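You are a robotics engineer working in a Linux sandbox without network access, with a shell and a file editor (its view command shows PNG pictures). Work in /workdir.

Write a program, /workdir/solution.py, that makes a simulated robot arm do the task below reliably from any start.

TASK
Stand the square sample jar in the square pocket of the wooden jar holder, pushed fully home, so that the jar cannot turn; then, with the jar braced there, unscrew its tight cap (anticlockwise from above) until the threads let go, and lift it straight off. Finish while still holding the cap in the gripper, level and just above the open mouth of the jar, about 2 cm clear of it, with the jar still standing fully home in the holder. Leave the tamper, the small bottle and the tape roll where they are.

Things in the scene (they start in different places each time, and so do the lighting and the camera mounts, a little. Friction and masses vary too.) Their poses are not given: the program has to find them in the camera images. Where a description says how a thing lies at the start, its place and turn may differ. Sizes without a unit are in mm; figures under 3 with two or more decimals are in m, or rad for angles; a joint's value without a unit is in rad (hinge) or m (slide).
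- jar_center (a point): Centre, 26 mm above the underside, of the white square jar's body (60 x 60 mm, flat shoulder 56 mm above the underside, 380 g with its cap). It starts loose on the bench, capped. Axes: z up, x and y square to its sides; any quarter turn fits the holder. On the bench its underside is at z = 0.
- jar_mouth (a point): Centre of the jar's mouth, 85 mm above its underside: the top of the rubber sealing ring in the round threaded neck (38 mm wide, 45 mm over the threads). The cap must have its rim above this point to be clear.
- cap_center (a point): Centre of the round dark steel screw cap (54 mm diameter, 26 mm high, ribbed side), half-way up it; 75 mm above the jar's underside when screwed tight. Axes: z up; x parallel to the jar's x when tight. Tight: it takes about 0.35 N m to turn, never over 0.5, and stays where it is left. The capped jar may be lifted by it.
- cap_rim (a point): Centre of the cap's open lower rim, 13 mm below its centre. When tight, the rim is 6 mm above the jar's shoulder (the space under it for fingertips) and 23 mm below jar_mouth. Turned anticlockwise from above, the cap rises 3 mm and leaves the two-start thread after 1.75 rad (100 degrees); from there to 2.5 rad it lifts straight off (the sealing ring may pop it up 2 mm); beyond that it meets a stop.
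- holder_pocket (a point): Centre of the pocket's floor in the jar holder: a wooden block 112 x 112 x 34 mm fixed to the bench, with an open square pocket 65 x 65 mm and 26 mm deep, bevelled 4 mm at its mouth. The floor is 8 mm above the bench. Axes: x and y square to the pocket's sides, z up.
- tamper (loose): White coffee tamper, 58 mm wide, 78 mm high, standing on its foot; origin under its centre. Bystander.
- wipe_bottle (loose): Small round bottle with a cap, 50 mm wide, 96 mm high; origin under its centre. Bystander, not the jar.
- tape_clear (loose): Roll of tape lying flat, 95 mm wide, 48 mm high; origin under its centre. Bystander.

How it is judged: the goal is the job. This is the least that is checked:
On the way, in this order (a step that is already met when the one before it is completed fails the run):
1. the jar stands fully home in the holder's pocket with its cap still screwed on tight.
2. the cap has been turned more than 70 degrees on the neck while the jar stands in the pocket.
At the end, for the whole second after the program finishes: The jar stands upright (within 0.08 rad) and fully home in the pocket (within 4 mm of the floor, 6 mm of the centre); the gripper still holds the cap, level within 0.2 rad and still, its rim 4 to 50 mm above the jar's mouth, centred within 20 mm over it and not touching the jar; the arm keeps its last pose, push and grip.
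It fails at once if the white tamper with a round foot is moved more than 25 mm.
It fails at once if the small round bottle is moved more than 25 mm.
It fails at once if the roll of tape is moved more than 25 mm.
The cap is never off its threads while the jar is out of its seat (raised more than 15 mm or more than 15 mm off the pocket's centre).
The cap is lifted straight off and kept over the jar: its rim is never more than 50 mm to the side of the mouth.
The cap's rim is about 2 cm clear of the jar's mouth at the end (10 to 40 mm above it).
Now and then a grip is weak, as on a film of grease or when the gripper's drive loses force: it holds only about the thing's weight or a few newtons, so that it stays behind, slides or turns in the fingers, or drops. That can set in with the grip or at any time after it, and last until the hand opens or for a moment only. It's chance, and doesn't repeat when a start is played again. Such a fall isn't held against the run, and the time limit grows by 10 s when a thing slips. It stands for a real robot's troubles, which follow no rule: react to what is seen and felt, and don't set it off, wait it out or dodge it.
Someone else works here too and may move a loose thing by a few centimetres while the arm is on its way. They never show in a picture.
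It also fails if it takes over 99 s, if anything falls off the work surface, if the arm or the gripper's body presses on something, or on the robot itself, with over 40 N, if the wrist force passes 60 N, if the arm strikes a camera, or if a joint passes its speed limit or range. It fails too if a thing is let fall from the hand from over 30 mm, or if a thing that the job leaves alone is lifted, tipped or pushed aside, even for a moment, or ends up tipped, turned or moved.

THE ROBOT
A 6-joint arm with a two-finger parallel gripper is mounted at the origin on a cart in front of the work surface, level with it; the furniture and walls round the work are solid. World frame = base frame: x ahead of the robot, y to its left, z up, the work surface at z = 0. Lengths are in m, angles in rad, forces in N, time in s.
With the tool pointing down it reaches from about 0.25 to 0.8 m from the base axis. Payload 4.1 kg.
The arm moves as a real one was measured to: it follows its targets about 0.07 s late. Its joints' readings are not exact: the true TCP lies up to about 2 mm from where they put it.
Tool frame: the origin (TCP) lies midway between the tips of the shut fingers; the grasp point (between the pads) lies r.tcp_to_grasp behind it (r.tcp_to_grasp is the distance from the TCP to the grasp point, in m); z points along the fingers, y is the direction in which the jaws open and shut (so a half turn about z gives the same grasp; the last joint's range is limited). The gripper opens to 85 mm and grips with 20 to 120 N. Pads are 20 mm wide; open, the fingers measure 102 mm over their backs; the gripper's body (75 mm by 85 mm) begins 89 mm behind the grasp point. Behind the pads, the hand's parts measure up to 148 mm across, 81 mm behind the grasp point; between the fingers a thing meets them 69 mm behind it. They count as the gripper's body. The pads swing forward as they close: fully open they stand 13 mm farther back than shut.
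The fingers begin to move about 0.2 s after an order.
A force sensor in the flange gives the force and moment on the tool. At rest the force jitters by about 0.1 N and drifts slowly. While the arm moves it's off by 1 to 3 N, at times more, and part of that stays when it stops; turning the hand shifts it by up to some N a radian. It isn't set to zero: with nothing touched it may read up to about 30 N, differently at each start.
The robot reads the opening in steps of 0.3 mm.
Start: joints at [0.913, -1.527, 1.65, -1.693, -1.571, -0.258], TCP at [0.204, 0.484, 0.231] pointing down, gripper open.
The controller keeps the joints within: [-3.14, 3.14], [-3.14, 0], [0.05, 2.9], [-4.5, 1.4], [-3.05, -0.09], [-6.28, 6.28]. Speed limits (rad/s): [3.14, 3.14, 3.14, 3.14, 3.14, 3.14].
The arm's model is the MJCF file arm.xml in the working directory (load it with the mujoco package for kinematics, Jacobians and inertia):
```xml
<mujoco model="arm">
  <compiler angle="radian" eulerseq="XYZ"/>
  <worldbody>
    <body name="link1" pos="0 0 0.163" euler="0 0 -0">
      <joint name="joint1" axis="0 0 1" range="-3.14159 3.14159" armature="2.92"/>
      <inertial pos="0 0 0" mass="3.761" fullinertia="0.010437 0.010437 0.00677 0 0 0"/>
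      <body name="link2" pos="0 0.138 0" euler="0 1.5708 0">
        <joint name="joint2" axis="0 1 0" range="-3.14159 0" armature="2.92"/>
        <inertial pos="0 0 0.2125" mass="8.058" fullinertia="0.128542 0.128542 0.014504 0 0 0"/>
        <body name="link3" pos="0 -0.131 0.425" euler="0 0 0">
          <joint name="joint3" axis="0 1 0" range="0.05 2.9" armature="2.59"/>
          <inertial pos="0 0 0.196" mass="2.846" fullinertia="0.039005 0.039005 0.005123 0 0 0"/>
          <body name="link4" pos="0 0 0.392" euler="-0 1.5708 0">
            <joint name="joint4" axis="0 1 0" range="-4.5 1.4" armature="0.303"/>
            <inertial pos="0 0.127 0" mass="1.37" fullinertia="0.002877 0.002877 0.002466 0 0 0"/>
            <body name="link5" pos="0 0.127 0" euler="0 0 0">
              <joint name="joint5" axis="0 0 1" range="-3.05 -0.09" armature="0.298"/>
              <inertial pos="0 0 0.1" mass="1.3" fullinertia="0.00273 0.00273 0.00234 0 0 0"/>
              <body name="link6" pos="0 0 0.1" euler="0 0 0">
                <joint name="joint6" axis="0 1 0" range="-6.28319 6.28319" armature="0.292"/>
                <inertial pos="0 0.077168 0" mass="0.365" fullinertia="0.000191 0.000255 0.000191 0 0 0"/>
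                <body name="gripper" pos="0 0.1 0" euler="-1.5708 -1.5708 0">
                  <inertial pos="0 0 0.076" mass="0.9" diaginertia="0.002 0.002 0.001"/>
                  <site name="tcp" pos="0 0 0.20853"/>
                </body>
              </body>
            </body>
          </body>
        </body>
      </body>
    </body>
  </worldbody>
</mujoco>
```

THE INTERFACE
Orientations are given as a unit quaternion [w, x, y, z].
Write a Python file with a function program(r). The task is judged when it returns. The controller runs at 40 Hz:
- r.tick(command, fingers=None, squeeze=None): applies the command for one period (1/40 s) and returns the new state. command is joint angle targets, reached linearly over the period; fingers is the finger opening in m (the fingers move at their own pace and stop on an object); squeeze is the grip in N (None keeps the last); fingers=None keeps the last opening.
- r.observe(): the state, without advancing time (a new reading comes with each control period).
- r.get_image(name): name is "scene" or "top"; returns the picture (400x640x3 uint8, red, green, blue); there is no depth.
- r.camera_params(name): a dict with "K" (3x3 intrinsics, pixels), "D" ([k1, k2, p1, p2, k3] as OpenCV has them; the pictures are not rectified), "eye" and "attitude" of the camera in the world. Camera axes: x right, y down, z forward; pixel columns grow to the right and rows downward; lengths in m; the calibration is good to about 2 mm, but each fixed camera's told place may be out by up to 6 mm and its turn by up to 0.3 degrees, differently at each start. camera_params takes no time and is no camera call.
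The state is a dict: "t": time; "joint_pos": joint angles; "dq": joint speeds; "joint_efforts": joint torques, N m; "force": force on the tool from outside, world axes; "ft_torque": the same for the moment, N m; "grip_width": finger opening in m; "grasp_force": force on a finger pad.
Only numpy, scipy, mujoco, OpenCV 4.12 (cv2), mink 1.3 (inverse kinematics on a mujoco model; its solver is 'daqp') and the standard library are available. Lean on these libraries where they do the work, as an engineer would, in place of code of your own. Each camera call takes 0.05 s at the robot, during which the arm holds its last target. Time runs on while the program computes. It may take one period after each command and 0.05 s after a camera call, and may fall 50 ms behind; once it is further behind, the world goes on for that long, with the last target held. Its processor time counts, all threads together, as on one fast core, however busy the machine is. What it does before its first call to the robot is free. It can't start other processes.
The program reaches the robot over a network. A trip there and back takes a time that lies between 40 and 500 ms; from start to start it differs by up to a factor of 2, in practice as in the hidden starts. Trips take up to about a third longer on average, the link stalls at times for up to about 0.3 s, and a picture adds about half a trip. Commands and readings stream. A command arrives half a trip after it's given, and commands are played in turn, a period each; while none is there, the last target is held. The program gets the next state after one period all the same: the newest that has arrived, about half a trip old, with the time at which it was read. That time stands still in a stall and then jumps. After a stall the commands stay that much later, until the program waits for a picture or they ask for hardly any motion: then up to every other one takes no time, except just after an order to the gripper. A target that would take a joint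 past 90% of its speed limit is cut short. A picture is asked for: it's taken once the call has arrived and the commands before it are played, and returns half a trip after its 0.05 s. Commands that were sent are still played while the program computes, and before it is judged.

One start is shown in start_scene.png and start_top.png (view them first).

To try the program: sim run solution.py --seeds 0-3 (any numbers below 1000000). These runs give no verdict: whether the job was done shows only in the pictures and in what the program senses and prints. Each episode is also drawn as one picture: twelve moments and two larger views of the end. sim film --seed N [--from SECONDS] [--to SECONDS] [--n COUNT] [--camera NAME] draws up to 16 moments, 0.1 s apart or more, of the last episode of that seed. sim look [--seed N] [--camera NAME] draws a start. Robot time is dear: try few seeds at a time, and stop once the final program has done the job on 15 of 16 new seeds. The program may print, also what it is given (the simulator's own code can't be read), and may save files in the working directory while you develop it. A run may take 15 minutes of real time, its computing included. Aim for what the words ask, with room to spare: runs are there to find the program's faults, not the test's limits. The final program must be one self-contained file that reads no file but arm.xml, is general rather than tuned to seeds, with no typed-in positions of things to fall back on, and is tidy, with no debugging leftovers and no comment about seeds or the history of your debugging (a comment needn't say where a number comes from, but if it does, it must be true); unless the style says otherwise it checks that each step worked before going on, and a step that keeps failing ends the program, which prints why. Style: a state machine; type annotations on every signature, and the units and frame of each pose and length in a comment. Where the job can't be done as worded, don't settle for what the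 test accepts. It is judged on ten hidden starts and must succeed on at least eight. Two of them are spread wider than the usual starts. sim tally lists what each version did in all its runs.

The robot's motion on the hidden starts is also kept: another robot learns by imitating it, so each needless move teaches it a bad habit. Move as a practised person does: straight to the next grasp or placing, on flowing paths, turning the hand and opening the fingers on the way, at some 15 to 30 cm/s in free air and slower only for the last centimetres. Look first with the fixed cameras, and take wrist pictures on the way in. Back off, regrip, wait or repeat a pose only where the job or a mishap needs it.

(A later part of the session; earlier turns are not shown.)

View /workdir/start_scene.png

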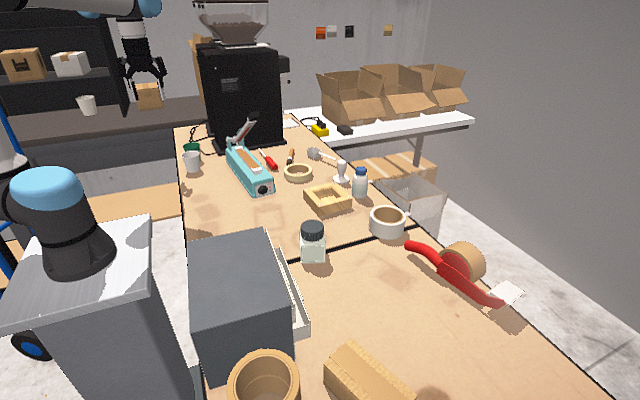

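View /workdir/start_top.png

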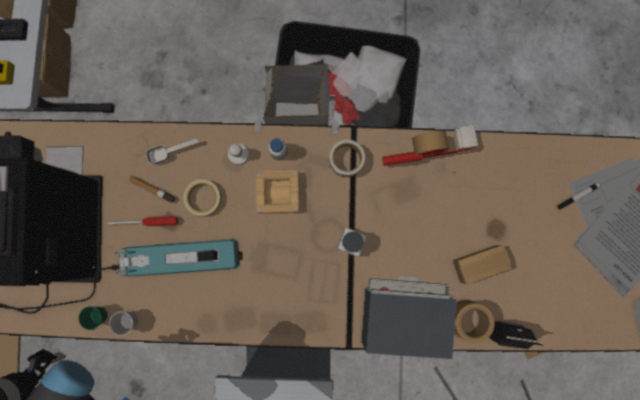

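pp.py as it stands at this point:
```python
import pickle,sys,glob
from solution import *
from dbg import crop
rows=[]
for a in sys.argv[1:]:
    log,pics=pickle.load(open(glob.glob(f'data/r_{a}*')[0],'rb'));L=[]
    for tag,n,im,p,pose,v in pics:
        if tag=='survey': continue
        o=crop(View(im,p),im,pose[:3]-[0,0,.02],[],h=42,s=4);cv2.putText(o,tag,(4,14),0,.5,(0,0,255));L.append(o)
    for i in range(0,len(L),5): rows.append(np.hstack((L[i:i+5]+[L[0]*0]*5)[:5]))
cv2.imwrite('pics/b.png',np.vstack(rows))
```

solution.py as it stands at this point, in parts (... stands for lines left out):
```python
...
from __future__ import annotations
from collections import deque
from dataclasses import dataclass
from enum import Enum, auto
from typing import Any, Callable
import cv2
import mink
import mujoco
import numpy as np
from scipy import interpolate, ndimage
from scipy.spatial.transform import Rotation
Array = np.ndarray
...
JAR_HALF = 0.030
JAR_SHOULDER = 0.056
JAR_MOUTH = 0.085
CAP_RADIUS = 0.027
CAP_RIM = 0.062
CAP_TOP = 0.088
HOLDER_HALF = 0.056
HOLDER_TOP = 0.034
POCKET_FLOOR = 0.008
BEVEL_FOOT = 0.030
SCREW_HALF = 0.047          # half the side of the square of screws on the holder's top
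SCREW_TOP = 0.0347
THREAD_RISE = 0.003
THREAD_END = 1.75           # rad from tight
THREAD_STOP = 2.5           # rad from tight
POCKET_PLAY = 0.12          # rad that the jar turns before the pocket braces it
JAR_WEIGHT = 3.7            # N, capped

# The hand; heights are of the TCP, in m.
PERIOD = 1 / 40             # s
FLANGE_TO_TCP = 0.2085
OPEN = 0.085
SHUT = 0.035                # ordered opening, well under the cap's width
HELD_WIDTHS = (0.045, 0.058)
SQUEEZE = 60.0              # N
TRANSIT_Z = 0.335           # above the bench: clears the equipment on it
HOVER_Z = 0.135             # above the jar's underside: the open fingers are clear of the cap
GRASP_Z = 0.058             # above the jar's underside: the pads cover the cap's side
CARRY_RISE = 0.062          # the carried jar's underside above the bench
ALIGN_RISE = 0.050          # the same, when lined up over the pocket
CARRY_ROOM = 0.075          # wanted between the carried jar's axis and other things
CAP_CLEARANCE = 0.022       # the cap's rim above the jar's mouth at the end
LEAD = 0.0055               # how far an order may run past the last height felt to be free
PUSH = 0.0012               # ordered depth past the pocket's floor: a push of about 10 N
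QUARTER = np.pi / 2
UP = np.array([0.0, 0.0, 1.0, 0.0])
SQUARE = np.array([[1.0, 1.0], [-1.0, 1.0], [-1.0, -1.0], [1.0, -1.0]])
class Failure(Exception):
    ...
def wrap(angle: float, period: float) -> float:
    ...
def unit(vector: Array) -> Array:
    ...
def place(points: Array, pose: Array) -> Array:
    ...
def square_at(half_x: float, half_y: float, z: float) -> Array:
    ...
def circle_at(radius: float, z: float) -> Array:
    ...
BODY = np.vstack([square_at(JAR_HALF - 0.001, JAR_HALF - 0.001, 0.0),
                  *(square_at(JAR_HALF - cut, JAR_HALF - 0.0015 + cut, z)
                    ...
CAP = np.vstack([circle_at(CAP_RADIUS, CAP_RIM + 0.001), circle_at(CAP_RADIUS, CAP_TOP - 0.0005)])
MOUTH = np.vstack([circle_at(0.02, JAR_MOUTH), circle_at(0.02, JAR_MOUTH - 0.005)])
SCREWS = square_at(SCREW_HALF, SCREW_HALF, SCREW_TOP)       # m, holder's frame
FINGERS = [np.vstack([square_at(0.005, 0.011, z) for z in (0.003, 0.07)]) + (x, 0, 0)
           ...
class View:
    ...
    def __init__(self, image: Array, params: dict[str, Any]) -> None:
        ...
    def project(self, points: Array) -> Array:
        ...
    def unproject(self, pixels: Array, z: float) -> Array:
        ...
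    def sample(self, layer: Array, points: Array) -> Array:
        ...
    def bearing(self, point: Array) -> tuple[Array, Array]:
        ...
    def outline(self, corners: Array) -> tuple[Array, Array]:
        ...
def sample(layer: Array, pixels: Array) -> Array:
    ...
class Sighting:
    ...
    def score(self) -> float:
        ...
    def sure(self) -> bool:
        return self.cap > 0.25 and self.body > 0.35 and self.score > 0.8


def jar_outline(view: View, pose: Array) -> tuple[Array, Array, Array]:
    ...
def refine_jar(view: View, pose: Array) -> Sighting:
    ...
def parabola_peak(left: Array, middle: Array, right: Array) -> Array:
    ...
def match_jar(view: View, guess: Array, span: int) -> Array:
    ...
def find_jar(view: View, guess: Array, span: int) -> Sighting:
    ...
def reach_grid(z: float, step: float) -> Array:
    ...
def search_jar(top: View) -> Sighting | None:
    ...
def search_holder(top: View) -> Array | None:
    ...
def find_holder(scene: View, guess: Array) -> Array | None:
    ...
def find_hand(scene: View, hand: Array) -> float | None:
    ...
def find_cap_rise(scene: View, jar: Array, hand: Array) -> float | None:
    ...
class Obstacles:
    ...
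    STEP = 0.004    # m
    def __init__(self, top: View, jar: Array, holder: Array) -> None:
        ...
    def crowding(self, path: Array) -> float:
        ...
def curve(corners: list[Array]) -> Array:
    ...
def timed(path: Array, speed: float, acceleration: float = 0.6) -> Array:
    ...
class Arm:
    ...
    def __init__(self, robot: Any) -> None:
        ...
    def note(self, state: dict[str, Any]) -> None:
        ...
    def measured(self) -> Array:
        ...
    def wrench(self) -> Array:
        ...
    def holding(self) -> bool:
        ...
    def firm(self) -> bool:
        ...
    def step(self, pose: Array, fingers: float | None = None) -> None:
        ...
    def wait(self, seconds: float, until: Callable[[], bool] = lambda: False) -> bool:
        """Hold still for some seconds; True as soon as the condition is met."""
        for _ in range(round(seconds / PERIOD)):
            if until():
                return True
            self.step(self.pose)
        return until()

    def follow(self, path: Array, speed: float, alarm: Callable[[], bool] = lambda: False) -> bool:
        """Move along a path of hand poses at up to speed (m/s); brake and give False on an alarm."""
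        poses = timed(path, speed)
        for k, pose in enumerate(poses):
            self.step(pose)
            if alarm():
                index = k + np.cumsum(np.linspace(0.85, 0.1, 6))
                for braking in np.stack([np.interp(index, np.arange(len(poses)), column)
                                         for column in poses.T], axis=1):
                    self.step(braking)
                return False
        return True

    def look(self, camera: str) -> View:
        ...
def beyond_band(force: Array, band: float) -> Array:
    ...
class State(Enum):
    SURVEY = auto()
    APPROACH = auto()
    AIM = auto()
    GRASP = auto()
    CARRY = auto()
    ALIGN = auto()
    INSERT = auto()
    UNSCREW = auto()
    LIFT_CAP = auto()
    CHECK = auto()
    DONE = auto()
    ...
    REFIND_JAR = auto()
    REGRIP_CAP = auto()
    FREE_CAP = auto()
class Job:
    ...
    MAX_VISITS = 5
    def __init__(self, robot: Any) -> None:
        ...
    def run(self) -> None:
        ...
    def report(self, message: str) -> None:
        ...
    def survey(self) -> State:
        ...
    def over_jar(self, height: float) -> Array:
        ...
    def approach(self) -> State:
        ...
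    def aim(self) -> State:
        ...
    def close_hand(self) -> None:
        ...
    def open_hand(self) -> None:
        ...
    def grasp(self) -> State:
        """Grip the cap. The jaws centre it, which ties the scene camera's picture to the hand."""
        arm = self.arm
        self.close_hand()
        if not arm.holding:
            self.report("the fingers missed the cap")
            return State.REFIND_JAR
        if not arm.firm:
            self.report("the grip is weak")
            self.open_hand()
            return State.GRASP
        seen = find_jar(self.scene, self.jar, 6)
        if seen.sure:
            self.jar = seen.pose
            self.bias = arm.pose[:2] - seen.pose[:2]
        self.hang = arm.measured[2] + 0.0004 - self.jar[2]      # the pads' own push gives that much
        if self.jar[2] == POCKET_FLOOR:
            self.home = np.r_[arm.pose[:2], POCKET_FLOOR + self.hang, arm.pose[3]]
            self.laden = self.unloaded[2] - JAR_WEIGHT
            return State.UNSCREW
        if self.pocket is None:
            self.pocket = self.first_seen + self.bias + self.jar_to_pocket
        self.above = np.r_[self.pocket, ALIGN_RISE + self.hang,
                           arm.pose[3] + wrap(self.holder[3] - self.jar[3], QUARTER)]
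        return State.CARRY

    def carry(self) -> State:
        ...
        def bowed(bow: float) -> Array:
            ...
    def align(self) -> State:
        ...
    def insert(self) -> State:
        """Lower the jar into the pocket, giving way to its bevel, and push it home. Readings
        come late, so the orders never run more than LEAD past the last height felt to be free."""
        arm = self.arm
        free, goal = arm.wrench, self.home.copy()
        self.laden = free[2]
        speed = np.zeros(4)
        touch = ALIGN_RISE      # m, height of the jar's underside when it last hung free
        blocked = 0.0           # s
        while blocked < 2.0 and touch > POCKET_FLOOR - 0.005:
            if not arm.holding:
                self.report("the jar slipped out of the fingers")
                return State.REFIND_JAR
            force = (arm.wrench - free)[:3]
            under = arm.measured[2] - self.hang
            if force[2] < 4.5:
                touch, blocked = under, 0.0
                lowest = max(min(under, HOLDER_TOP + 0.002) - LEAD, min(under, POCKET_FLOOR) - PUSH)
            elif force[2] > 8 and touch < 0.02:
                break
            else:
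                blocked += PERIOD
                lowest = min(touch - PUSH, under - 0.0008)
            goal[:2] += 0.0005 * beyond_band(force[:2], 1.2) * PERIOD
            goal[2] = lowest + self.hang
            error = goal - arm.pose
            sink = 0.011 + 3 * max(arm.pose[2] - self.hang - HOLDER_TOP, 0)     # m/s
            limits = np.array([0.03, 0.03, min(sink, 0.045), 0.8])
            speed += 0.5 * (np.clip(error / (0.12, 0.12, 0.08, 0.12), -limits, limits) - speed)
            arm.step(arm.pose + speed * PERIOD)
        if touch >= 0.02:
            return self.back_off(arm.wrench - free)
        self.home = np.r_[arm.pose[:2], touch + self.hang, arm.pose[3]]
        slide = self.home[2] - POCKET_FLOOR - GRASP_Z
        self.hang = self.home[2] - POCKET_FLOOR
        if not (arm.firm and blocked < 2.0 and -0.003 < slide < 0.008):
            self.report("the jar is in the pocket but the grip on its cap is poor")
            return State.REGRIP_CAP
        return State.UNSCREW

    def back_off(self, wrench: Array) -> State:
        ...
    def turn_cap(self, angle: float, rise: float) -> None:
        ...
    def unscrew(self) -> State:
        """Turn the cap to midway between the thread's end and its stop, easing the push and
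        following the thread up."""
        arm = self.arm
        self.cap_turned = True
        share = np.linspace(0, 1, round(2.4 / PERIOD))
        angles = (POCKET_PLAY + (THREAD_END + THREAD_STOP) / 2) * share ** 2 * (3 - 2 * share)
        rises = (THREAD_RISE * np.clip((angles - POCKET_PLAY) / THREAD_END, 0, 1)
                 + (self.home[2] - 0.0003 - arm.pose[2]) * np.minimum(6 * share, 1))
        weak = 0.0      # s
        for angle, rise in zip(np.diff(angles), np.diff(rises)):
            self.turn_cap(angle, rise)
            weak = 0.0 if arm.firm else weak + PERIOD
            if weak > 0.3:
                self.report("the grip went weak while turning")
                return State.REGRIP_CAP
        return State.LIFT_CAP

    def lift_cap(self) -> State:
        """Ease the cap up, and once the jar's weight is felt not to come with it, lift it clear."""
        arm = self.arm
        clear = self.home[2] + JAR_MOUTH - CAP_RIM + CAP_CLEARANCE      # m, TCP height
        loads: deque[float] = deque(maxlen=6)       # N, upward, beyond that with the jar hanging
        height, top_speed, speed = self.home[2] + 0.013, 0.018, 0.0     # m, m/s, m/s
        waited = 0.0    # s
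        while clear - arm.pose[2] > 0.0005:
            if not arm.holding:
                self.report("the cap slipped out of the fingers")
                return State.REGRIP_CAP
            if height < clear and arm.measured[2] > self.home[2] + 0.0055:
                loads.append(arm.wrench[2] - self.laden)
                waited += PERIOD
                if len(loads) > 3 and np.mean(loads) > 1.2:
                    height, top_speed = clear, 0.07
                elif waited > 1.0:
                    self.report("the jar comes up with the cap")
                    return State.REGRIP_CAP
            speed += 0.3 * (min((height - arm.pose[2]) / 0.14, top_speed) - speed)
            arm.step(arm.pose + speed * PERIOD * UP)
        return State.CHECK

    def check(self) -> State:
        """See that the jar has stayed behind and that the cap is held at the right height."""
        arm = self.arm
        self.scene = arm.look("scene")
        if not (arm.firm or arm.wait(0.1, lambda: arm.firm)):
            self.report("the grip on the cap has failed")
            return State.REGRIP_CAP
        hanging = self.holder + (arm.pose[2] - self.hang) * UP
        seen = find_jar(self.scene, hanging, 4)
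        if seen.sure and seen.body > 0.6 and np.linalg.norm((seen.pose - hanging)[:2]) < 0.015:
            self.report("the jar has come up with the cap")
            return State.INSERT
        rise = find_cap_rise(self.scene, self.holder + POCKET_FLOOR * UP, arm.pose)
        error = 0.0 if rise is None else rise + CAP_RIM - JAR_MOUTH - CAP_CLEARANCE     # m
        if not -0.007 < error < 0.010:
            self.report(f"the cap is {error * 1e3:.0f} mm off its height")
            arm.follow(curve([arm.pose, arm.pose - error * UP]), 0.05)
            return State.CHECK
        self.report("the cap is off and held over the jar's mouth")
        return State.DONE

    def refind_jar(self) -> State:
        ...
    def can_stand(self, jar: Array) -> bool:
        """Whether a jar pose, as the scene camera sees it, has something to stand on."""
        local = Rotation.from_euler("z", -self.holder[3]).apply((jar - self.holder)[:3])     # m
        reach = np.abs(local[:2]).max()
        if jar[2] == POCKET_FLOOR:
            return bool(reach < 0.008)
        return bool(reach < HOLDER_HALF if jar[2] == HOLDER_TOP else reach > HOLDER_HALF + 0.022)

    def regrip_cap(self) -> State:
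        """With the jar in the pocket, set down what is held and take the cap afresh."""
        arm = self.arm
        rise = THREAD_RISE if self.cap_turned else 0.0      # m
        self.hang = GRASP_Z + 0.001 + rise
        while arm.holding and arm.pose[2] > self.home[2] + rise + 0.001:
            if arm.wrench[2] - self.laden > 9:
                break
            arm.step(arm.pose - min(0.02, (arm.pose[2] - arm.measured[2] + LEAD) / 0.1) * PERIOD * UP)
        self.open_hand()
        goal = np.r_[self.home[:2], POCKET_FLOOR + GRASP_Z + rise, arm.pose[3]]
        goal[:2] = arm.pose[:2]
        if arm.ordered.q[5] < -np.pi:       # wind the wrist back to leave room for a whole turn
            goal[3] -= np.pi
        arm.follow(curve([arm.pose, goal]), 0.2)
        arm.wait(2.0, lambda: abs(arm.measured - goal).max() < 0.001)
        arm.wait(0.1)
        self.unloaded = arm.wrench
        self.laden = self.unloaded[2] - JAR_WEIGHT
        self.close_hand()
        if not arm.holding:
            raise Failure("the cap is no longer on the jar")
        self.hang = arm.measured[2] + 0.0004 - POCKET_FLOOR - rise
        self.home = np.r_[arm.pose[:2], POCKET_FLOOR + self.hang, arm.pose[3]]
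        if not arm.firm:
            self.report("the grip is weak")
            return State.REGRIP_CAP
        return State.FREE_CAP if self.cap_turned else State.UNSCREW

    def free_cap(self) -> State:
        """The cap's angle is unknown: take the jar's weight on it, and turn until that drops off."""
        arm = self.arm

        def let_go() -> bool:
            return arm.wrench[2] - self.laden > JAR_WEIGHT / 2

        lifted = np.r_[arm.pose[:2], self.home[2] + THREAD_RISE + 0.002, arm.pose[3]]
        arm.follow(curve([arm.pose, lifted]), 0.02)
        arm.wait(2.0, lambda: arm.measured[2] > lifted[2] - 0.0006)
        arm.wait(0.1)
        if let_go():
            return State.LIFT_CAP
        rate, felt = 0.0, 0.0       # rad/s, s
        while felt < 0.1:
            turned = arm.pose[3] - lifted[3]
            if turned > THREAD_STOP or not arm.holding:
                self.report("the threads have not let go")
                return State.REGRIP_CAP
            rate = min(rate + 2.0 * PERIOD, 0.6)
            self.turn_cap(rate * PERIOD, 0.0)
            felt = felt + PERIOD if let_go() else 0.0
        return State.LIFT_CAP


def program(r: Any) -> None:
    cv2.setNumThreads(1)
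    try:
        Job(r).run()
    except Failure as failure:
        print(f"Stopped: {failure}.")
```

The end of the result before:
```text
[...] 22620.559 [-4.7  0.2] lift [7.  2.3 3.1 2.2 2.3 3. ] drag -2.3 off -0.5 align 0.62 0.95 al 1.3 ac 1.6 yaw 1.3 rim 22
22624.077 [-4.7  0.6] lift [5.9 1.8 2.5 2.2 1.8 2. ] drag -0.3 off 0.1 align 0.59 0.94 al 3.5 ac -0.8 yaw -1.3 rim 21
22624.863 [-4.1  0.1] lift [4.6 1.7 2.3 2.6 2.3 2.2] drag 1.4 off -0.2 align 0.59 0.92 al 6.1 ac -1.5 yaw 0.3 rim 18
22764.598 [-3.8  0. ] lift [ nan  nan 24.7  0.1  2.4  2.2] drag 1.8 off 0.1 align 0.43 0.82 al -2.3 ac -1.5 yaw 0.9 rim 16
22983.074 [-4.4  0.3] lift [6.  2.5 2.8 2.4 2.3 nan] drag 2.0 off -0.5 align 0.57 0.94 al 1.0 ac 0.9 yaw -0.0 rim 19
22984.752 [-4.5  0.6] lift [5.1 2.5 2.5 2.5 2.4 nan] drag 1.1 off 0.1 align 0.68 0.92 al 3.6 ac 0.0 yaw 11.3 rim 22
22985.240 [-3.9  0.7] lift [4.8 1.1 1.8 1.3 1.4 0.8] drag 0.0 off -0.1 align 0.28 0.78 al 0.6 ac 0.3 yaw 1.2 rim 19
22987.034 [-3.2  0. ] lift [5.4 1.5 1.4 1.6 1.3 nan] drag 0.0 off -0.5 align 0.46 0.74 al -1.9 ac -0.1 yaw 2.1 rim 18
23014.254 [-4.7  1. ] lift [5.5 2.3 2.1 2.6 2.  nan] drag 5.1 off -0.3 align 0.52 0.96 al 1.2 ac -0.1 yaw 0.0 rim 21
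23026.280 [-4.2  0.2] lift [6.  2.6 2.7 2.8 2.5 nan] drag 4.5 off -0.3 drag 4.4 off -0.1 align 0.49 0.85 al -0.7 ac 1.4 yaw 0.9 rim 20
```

```bash
cd /workdir; python - <<'E'
s=open('solution.py').read()
def rep(a,b):
    global s
    assert s.count(a)==1,(a,s.count(a)); s=s.replace(a,b)
rep("JAR_WEIGHT = 3.7            # N, capped\n","JAR_WEIGHT = 3.7            # N, capped\nBODY_WEIGHT = 2.3           # N, the jar without its cap\n")
rep("self.cap > 0.25 and self.body > 0.35 and self.score > 0.8","self.cap > 0.15 and self.body > 0.25 and self.score > 0.8")
rep("np.mean(loads) > 1.2","np.mean(loads) > BODY_WEIGHT / 2")
rep('''            self.laden = self.unloaded[2] - JAR_WEIGHT
            return State.UNSCREW
''','''            self.laden = self.unloaded[2] - JAR_WEIGHT
            return State.FREE_CAP if self.cap_turned else State.UNSCREW
''')
rep('''            return State.REGRIP_CAP
        return State.UNSCREW

    def back_off''','''            return State.REGRIP_CAP
        return State.REGRIP_CAP if self.cap_turned else State.UNSCREW

    def back_off''')
rep('''            self.report("the jar has come up with the cap")
            return State.INSERT
''','''            self.report("the jar has come up with the cap")
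            self.above, self.nudge = arm.pose.copy(), np.zeros(2)
            return State.ALIGN
''')
a=s.index("    def regrip_cap");b=s.index("def program")
s=s[:a]+'''    def regrip_cap(self) -> State:
        """With the jar in the pocket, set down what is held and take the cap afresh."""
        arm = self.arm
        rise = THREAD_RISE if self.cap_turned else 0.0      # m, of the cap on the neck
        while arm.holding and arm.pose[2] > self.home[2] + rise and arm.wrench[2] - self.laden < 8:
            lead = arm.measured[2] - arm.pose[2]            # m
            arm.step(arm.pose - min(0.02, (LEAD - lead) / 0.1) * PERIOD * UP)
        self.open_hand()
        goal = np.r_[arm.pose[:2], POCKET_FLOOR + GRASP_Z + rise, arm.pose[3]]
        if arm.ordered.q[5] < -np.pi:       # wind the wrist back to leave room for a whole turn
            goal[3] -= np.pi
        arm.follow(curve([arm.pose, goal]), 0.2)
        arm.settle()
        self.unloaded = arm.wrench
        self.laden = self.unloaded[2] - JAR_WEIGHT
        self.close_hand()
        if not arm.holding:
            raise Failure("the cap is no longer on the jar")
        self.hang = arm.measured[2] + GRIP_GIVE - POCKET_FLOOR - rise
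        self.home = np.r_[arm.pose[:2], POCKET_FLOOR + self.hang, arm.pose[3]]
        if not arm.firm:
            self.report("the grip is weak")
            return State.REGRIP_CAP
        return State.FREE_CAP if self.cap_turned else State.UNSCREW

    def free_cap(self) -> State:
        """The cap's angle is unknown: take the jar's weight on it, and turn until that drops off."""
        arm = self.arm
        start = np.r_[arm.pose[:2], arm.measured[2] + GRIP_GIVE + 0.0013, arm.pose[3]]
        arm.follow(curve([arm.pose, start]), 0.02)
        arm.settle()
        if arm.wrench[2] - self.laden > BODY_WEIGHT / 2:
            return State.LIFT_CAP
        hanging = arm.wrench
        self.laden = hanging[2]
        rate, relieved = 0.0, 0.0       # rad/s, s
        while relieved < 0.1:
            change = arm.wrench - hanging
            if arm.pose[3] - start[3] > THREAD_STOP or change[5] < -STOP_TORQUE or not arm.holding:
                self.report("the threads were not felt to let go")
                return State.REGRIP_CAP
            rate = min(rate + 2.0 * PERIOD, 0.6)
            self.turn_cap(rate * PERIOD, rate * PERIOD * THREAD_RISE / THREAD_END)
            relieved = relieved + PERIOD if change[2] > 0.65 * BODY_WEIGHT else 0.0
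        return State.LIFT_CAP


'''+s[b:]
rep("self.hang = arm.measured[2] + 0.0004 - self.jar[2]      # the pads' own push gives that much","self.hang = arm.measured[2] + GRIP_GIVE - self.jar[2]")
rep("TRANSIT_Z = ","GRIP_GIVE = 0.0004          # rise of the hand before a freshly gripped jar leaves its support\nTRANSIT_Z = ")
rep("JAR_WEIGHT = 3.7 ","STOP_TORQUE = 0.9           # N m, more than the threads ever take\nJAR_WEIGHT = 3.7 ")
rep('''    def follow(self''','''    def settle(self) -> None:
        """Hold still until the readings have caught up with the orders."""
        self.wait(1.5, lambda: np.abs(self.measured - self.pose).max() < 0.0007)
        self.wait(0.15)

    def follow(self''')
open('solution.py','w').write(s)
E
cat > inj.py <<'E'

import os as _os
_MODE='@M@'.split(',')
_step=Arm.step;_S={'n':0,'once':set()}
def _once(k):
    if k in _MODE and k not in _S['once']: _S['once'].add(k);return True
    return False
def _st(self,pose,fingers=None):
    tag=_G['tag'];j=_G['job']
    if tag=='carry' and _once('behind'): fingers=.06;_S['n']=18
    elif tag=='insert' and pose[2]-j.hang<.030 and _once('pocketdrop'): fingers=.06;_S['n']=10
    elif tag=='lift_cap' and pose[2]-j.home[2]>.038 and _once('capdrop'): fingers=.06;_S['n']=8
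    elif tag=='carry' and np.linalg.norm((pose-j.above)[:2])<.16 and _once('middrop'): fingers=.06;_S['n']=8
    elif _S['n']>0:
        _S['n']-=1
        if _S['n']==0: fingers=SHUT
    _step(self,pose,fingers)
Arm.step=_st
_un=Job.unscrew
def _u(self):
    global THREAD_STOP,BODY_WEIGHT
    if _once('short'):
        THREAD_STOP=-.4;r=_un(self);THREAD_STOP=2.5
        if 'blind' in _MODE: self.laden-=3
        return r
    return _un(self)
Job.unscrew=_u
_ap=Job.approach
def _a(self):
    if _once('moved'): self.jar=self.jar+[.03,-.025,0,.4]
    if _once('rim'): self.nudge=np.array([.006,-.007])
    return _ap(self)
Job.approach=_a
E
t(){ (cat solution.py; sed "s/@M@/$1/" inj.py; cat wrap.py) > dev_$2.py; echo "== $1"; sim run dev_$2.py --seeds $2 | grep -v '1 run'; }
t behind,short 11 > o1 & t moved,rim,capdrop 12 > o2 & t pocketdrop,short,blind 13 > o3 & t middrop 14 >o4; wait; cat o1 o2 o3 o4
```

```text
== behind,short
seed 11: ran (39.42 s, 0.64 s of it while the program computed)
  peaks (forces smoothed over 0.04 s; joint_speed as a share of its limit): {'wrist_N': 10.45, 'joint_speed': 0.26}
  printed:
      9.4 s: the grip is weak
     12.5 s: the jar slipped out of the fingers
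     29.4 s: the jar comes up with the cap
     37.8 s: the cap is off and held over the jar's mouth
    data/r_23215.023.pkl survey@0.0 approach@1.2 aim@5.7 grasp@7.4 grasp@10.2 carry@11.6 refind_jar@12.5 aim@15.1 grasp@16.8 carry@18.2 align@20.4 insert@21.2 unscrew@25.2 lift_cap@27.6 regrip_cap@29.4 free_cap@32.9 lift_cap@36.3 check@37.1
seed 11 drawn, picture: /workdir/pics/film_36_11.png
== moved,rim,capdrop
seed 12: ran (36.53 s, 0.3 s of it while the program computed)
  peaks (forces smoothed over 0.04 s; joint_speed as a share of its limit): {'wrist_N': 23.04, 'joint_speed': 0.26}
  printed:
      7.0 s: the jar has moved 39 mm
     15.9 s: the jar is stuck on the pocket's rim
     20.4 s: the jar is stuck on the pocket's rim
     24.9 s: the jar is stuck on the pocket's rim
     29.5 s: the jar is stuck on the pocket's rim
     34.2 s: the jar is stuck on the pocket's rim
    Stopped: the step ALIGN keeps failing.
    data/r_23200.939.pkl survey@0.0 approach@1.3 aim@6.0 grasp@8.2 carry@9.6 align@11.9 insert@12.8 align@16.4 insert@17.2 align@20.9 insert@21.8 align@25.5 insert@26.3 align@30.0 insert@30.9
seed 12 drawn, picture: /workdir/pics/film_37_12.png
== pocketdrop,short,blind
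seed 13: ran (38.65 s, 0.64 s of it while the program computed)
  peaks (forces smoothed over 0.04 s; joint_speed as a share of its limit): {'wrist_N': 13.95, 'joint_speed': 0.23}
  printed:
      9.9 s: the jar has slid 4 mm down in the fingers
     11.3 s: the jar slipped out of the fingers
     20.8 s: the jar has come up with the cap
     24.5 s: the jar is stuck on the pocket's rim
     28.5 s: the jar is stuck on the pocket's rim
     32.5 s: the jar is stuck on the pocket's rim
     36.5 s: the jar is stuck on the pocket's rim
    Stopped: the step ALIGN keeps failing.
    data/r_23221.706.pkl survey@0.0 approach@0.9 aim@4.9 grasp@6.5 carry@7.7 align@9.3 insert@9.9 refind_jar@11.3 aim@13.7 grasp@15.2 unscrew@16.4 lift_cap@18.8 check@20.2 align@20.8 insert@21.3 align@25.0 insert@25.6 align@29.1 insert@29.6 align@33.0 insert@33.5
seed 13 drawn, picture: /workdir/pics/film_39_13.png
== middrop
seed 14: ran (29.87 s, 0.79 s of it while the program computed)
  peaks (forces smoothed over 0.04 s; joint_speed as a share of its limit): {'wrist_N': 10.6, 'joint_speed': 0.45}
  printed:
     10.4 s: the jar slipped out of the fingers
     28.3 s: the cap is off and held over the jar's mouth
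    data/r_23195.291.pkl survey@0.0 approach@1.3 aim@5.5 grasp@7.2 carry@8.6 refind_jar@10.4 aim@14.0 grasp@15.8 carry@17.2 align@18.6 insert@19.4 unscrew@23.6 lift_cap@26.0 check@27.5
seed 14 drawn, picture: /workdir/pics/film_38_14.png
```

```bash
cd /workdir; cat > t6.py <<'E'
import pickle,glob,sys,itertools
from solution import *
np.set_printoptions(precision=2,suppress=True,linewidth=220)
for a in sys.argv[1:]:
    log,pics=pickle.load(open(glob.glob(f'data/r_{a}*')[0],'rb'))
    for tag,n,im,p,pose,v in pics:
        if tag=='align':
            S=View(im,p);gs=v['holder']+(pose[2]-v['hang'])*UP;s=find_jar(S,gs,10);al,b=S.bearing(gs);m=(gs-s.pose)[:2]*1e3
            print(f'align {s.cap:.2f} {s.body:.2f} al {m@al:.1f} ac {m@b:.1f} yaw {np.degrees(wrap(gs[3]-s.pose[3],QUARTER)):.1f}',pose*1e3,'nudge',v['nudge']*1e3,'hang',v['hang'],'hyaw',gs[3])
    for tag,L in itertools.groupby(log,key=lambda l:l[0]):
        L=list(L)
        if tag!='insert':continue
        W=np.array([np.r_[l[3]['force'],l[3]['ft_torque']] for l in L]);W-=W[0];print('--')
        k=np.flatnonzero(W[:,2]>3)
        for i in k[::max(1,len(k)//6)]:
            w=W[i];print(L[i][1]*1e3,L[i][2][2].round(4),w,np.array([-w[4]-.2675*w[0],w[3]-.2675*w[1]])/w[2]*1e3)
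E
python t6.py 23200.939 23221.706;python pp.py 23200.939 23221.706
```

View /workdir/pics/b.png

```text
align 0.74 0.92 al 2.0 ac 0.1 yaw 1.7 [  586.18   -59.36   109.17 -1956.26] nudge [ 6. -7.] hang 0.0591654291981205 hyaw -0.32341315652210545
align 0.70 0.92 al 1.7 ac -0.3 yaw 1.9 [  586.18   -59.36   109.17 -1956.26] nudge [ 4.48 -3.3 ] hang 0.0591654291981205 hyaw -0.32341315652210545
align 0.73 0.94 al 1.4 ac 0.1 yaw 1.1 [  586.18   -59.36   109.17 -1956.26] nudge [2.83 0.35] hang 0.0591654291981205 hyaw -0.32341315652210545
align 0.73 0.93 al 1.5 ac 0.1 yaw 1.2 [  586.18   -59.36   109.17 -1956.26] nudge [4.2 4.1] hang 0.0591654291981205 hyaw -0.32341315652210545
align 0.73 0.92 al 1.5 ac 0.1 yaw 1.2 [  586.18   -59.36   109.17 -1956.26] nudge [0.38 5.28] hang 0.0591654291981205 hyaw -0.32341315652210545
--
[  592.63   -65.45    88.96 -1926.43] 0.093 [-0.47  0.65  3.56  0.1   0.18 -0.02] [-16.61 -20.55]
[  592.27   -64.6     91.51 -1926.57] 0.0921 [ 2.13  0.84 13.56  0.08 -0.69 -0.  ] [  8.6  -10.59]
[  588.66   -60.84    90.43 -1923.88] 0.091 [-2.54  1.28 14.54  0.17  0.68 -0.01] [ -0.07 -11.89]
[  587.88   -57.83    89.82 -1936.69] 0.0904 [-2.86  1.28 15.29  0.26  0.95 -0.03] [-11.96  -5.45]
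[  589.68   -54.3     89.71 -1936.04] 0.0911 [-2.03  0.26 16.41  0.09  0.61  0.03] [-4.    1.13]
[  586.79   -53.53    90.26 -1935.71] 0.0907 [-3.29 -3.07 15.93 -0.56  0.96  0.01] [-5.33 16.28]
[  586.16   -59.19   108.75 -1955.36] 0.0909 [ 0.87 -0.93 10.86  0.01 -0.16 -0.04] [-7.01 23.43]
align 0.65 0.96 al 6.6 ac 0.6 yaw -8.5 [  593.77   -26.51   109.08 -1970.74] nudge [0. 0.] hang 0.05907821524229538 hyaw -0.23779503877208974
align 0.33 0.92 al 2.4 ac 2.0 yaw -0.9 [  591.97   -24.35   111.84 -1164.29] nudge [0. 0.] hang 0.05908002289615066 hyaw -0.23779503877208974
align 0.33 0.90 al 2.9 ac 1.8 yaw -0.4 [  591.97   -24.35   109.08 -1164.29] nudge [-3.86 -1.07] hang 0.05908002289615066 hyaw -0.23779503877208974
align 0.32 0.93 al 2.6 ac 1.9 yaw -0.4 [  591.97   -24.35   109.08 -1164.29] nudge [-6.06  2.27] hang 0.05908002289615066 hyaw -0.23779503877208974
align 0.34 0.89 al 2.6 ac 2.2 yaw 0.0 [  591.97   -24.35   109.08 -1164.29] nudge [-2.87 -0.15] hang 0.05908002289615066 hyaw -0.23779503877208974
--
[  594.32   -26.73    86.71 -2118.9 ] 0.0907 [-0.18  0.35  4.44  0.02 -0.01  0.01] [ 13.89 -15.88]
[  594.32   -26.73    86.43 -2118.9 ] 0.0905 [-0.09  0.83  4.54  0.02 -0.02  0.01] [ 10.79 -44.76]
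--
[  594.29   -23.99    89.53 -1180.33] 0.094 [-1.3  -0.55  6.87 -0.17  0.3  -0.01] [ 6.38 -3.51]
[  592.98   -25.43    90.55 -1180.33] 0.0912 [ 0.02 -3.71 14.83 -0.97 -0.31 -0.03] [20.4   1.22]
[  591.15   -24.58    91.56 -1171.29] 0.0921 [ 3.61  1.14 13.99  0.15 -0.88 -0.04] [ -6.46 -10.85]
[  591.97   -24.35   109.08 -1164.29] 0.0934 [-0.74 -0.04  3.58 -0.07  0.5   0.01] [-84.87 -16.77]
[  587.24   -21.82    91.81 -1171.95] 0.0926 [ 2.03  2.   14.55  0.54 -0.37 -0.  ] [-12.06   0.03]
[  590.99   -24.72    90.92 -1163.98] 0.091 [-2.83 -2.63 16.05 -0.84  0.67  0.  ] [ 5.24 -8.45]
[  591.97   -24.35   109.08 -1164.29] 0.0932 [-0.18  1.25  3.09  0.4  -0.28 -0.01] [104.99  22.35]
```

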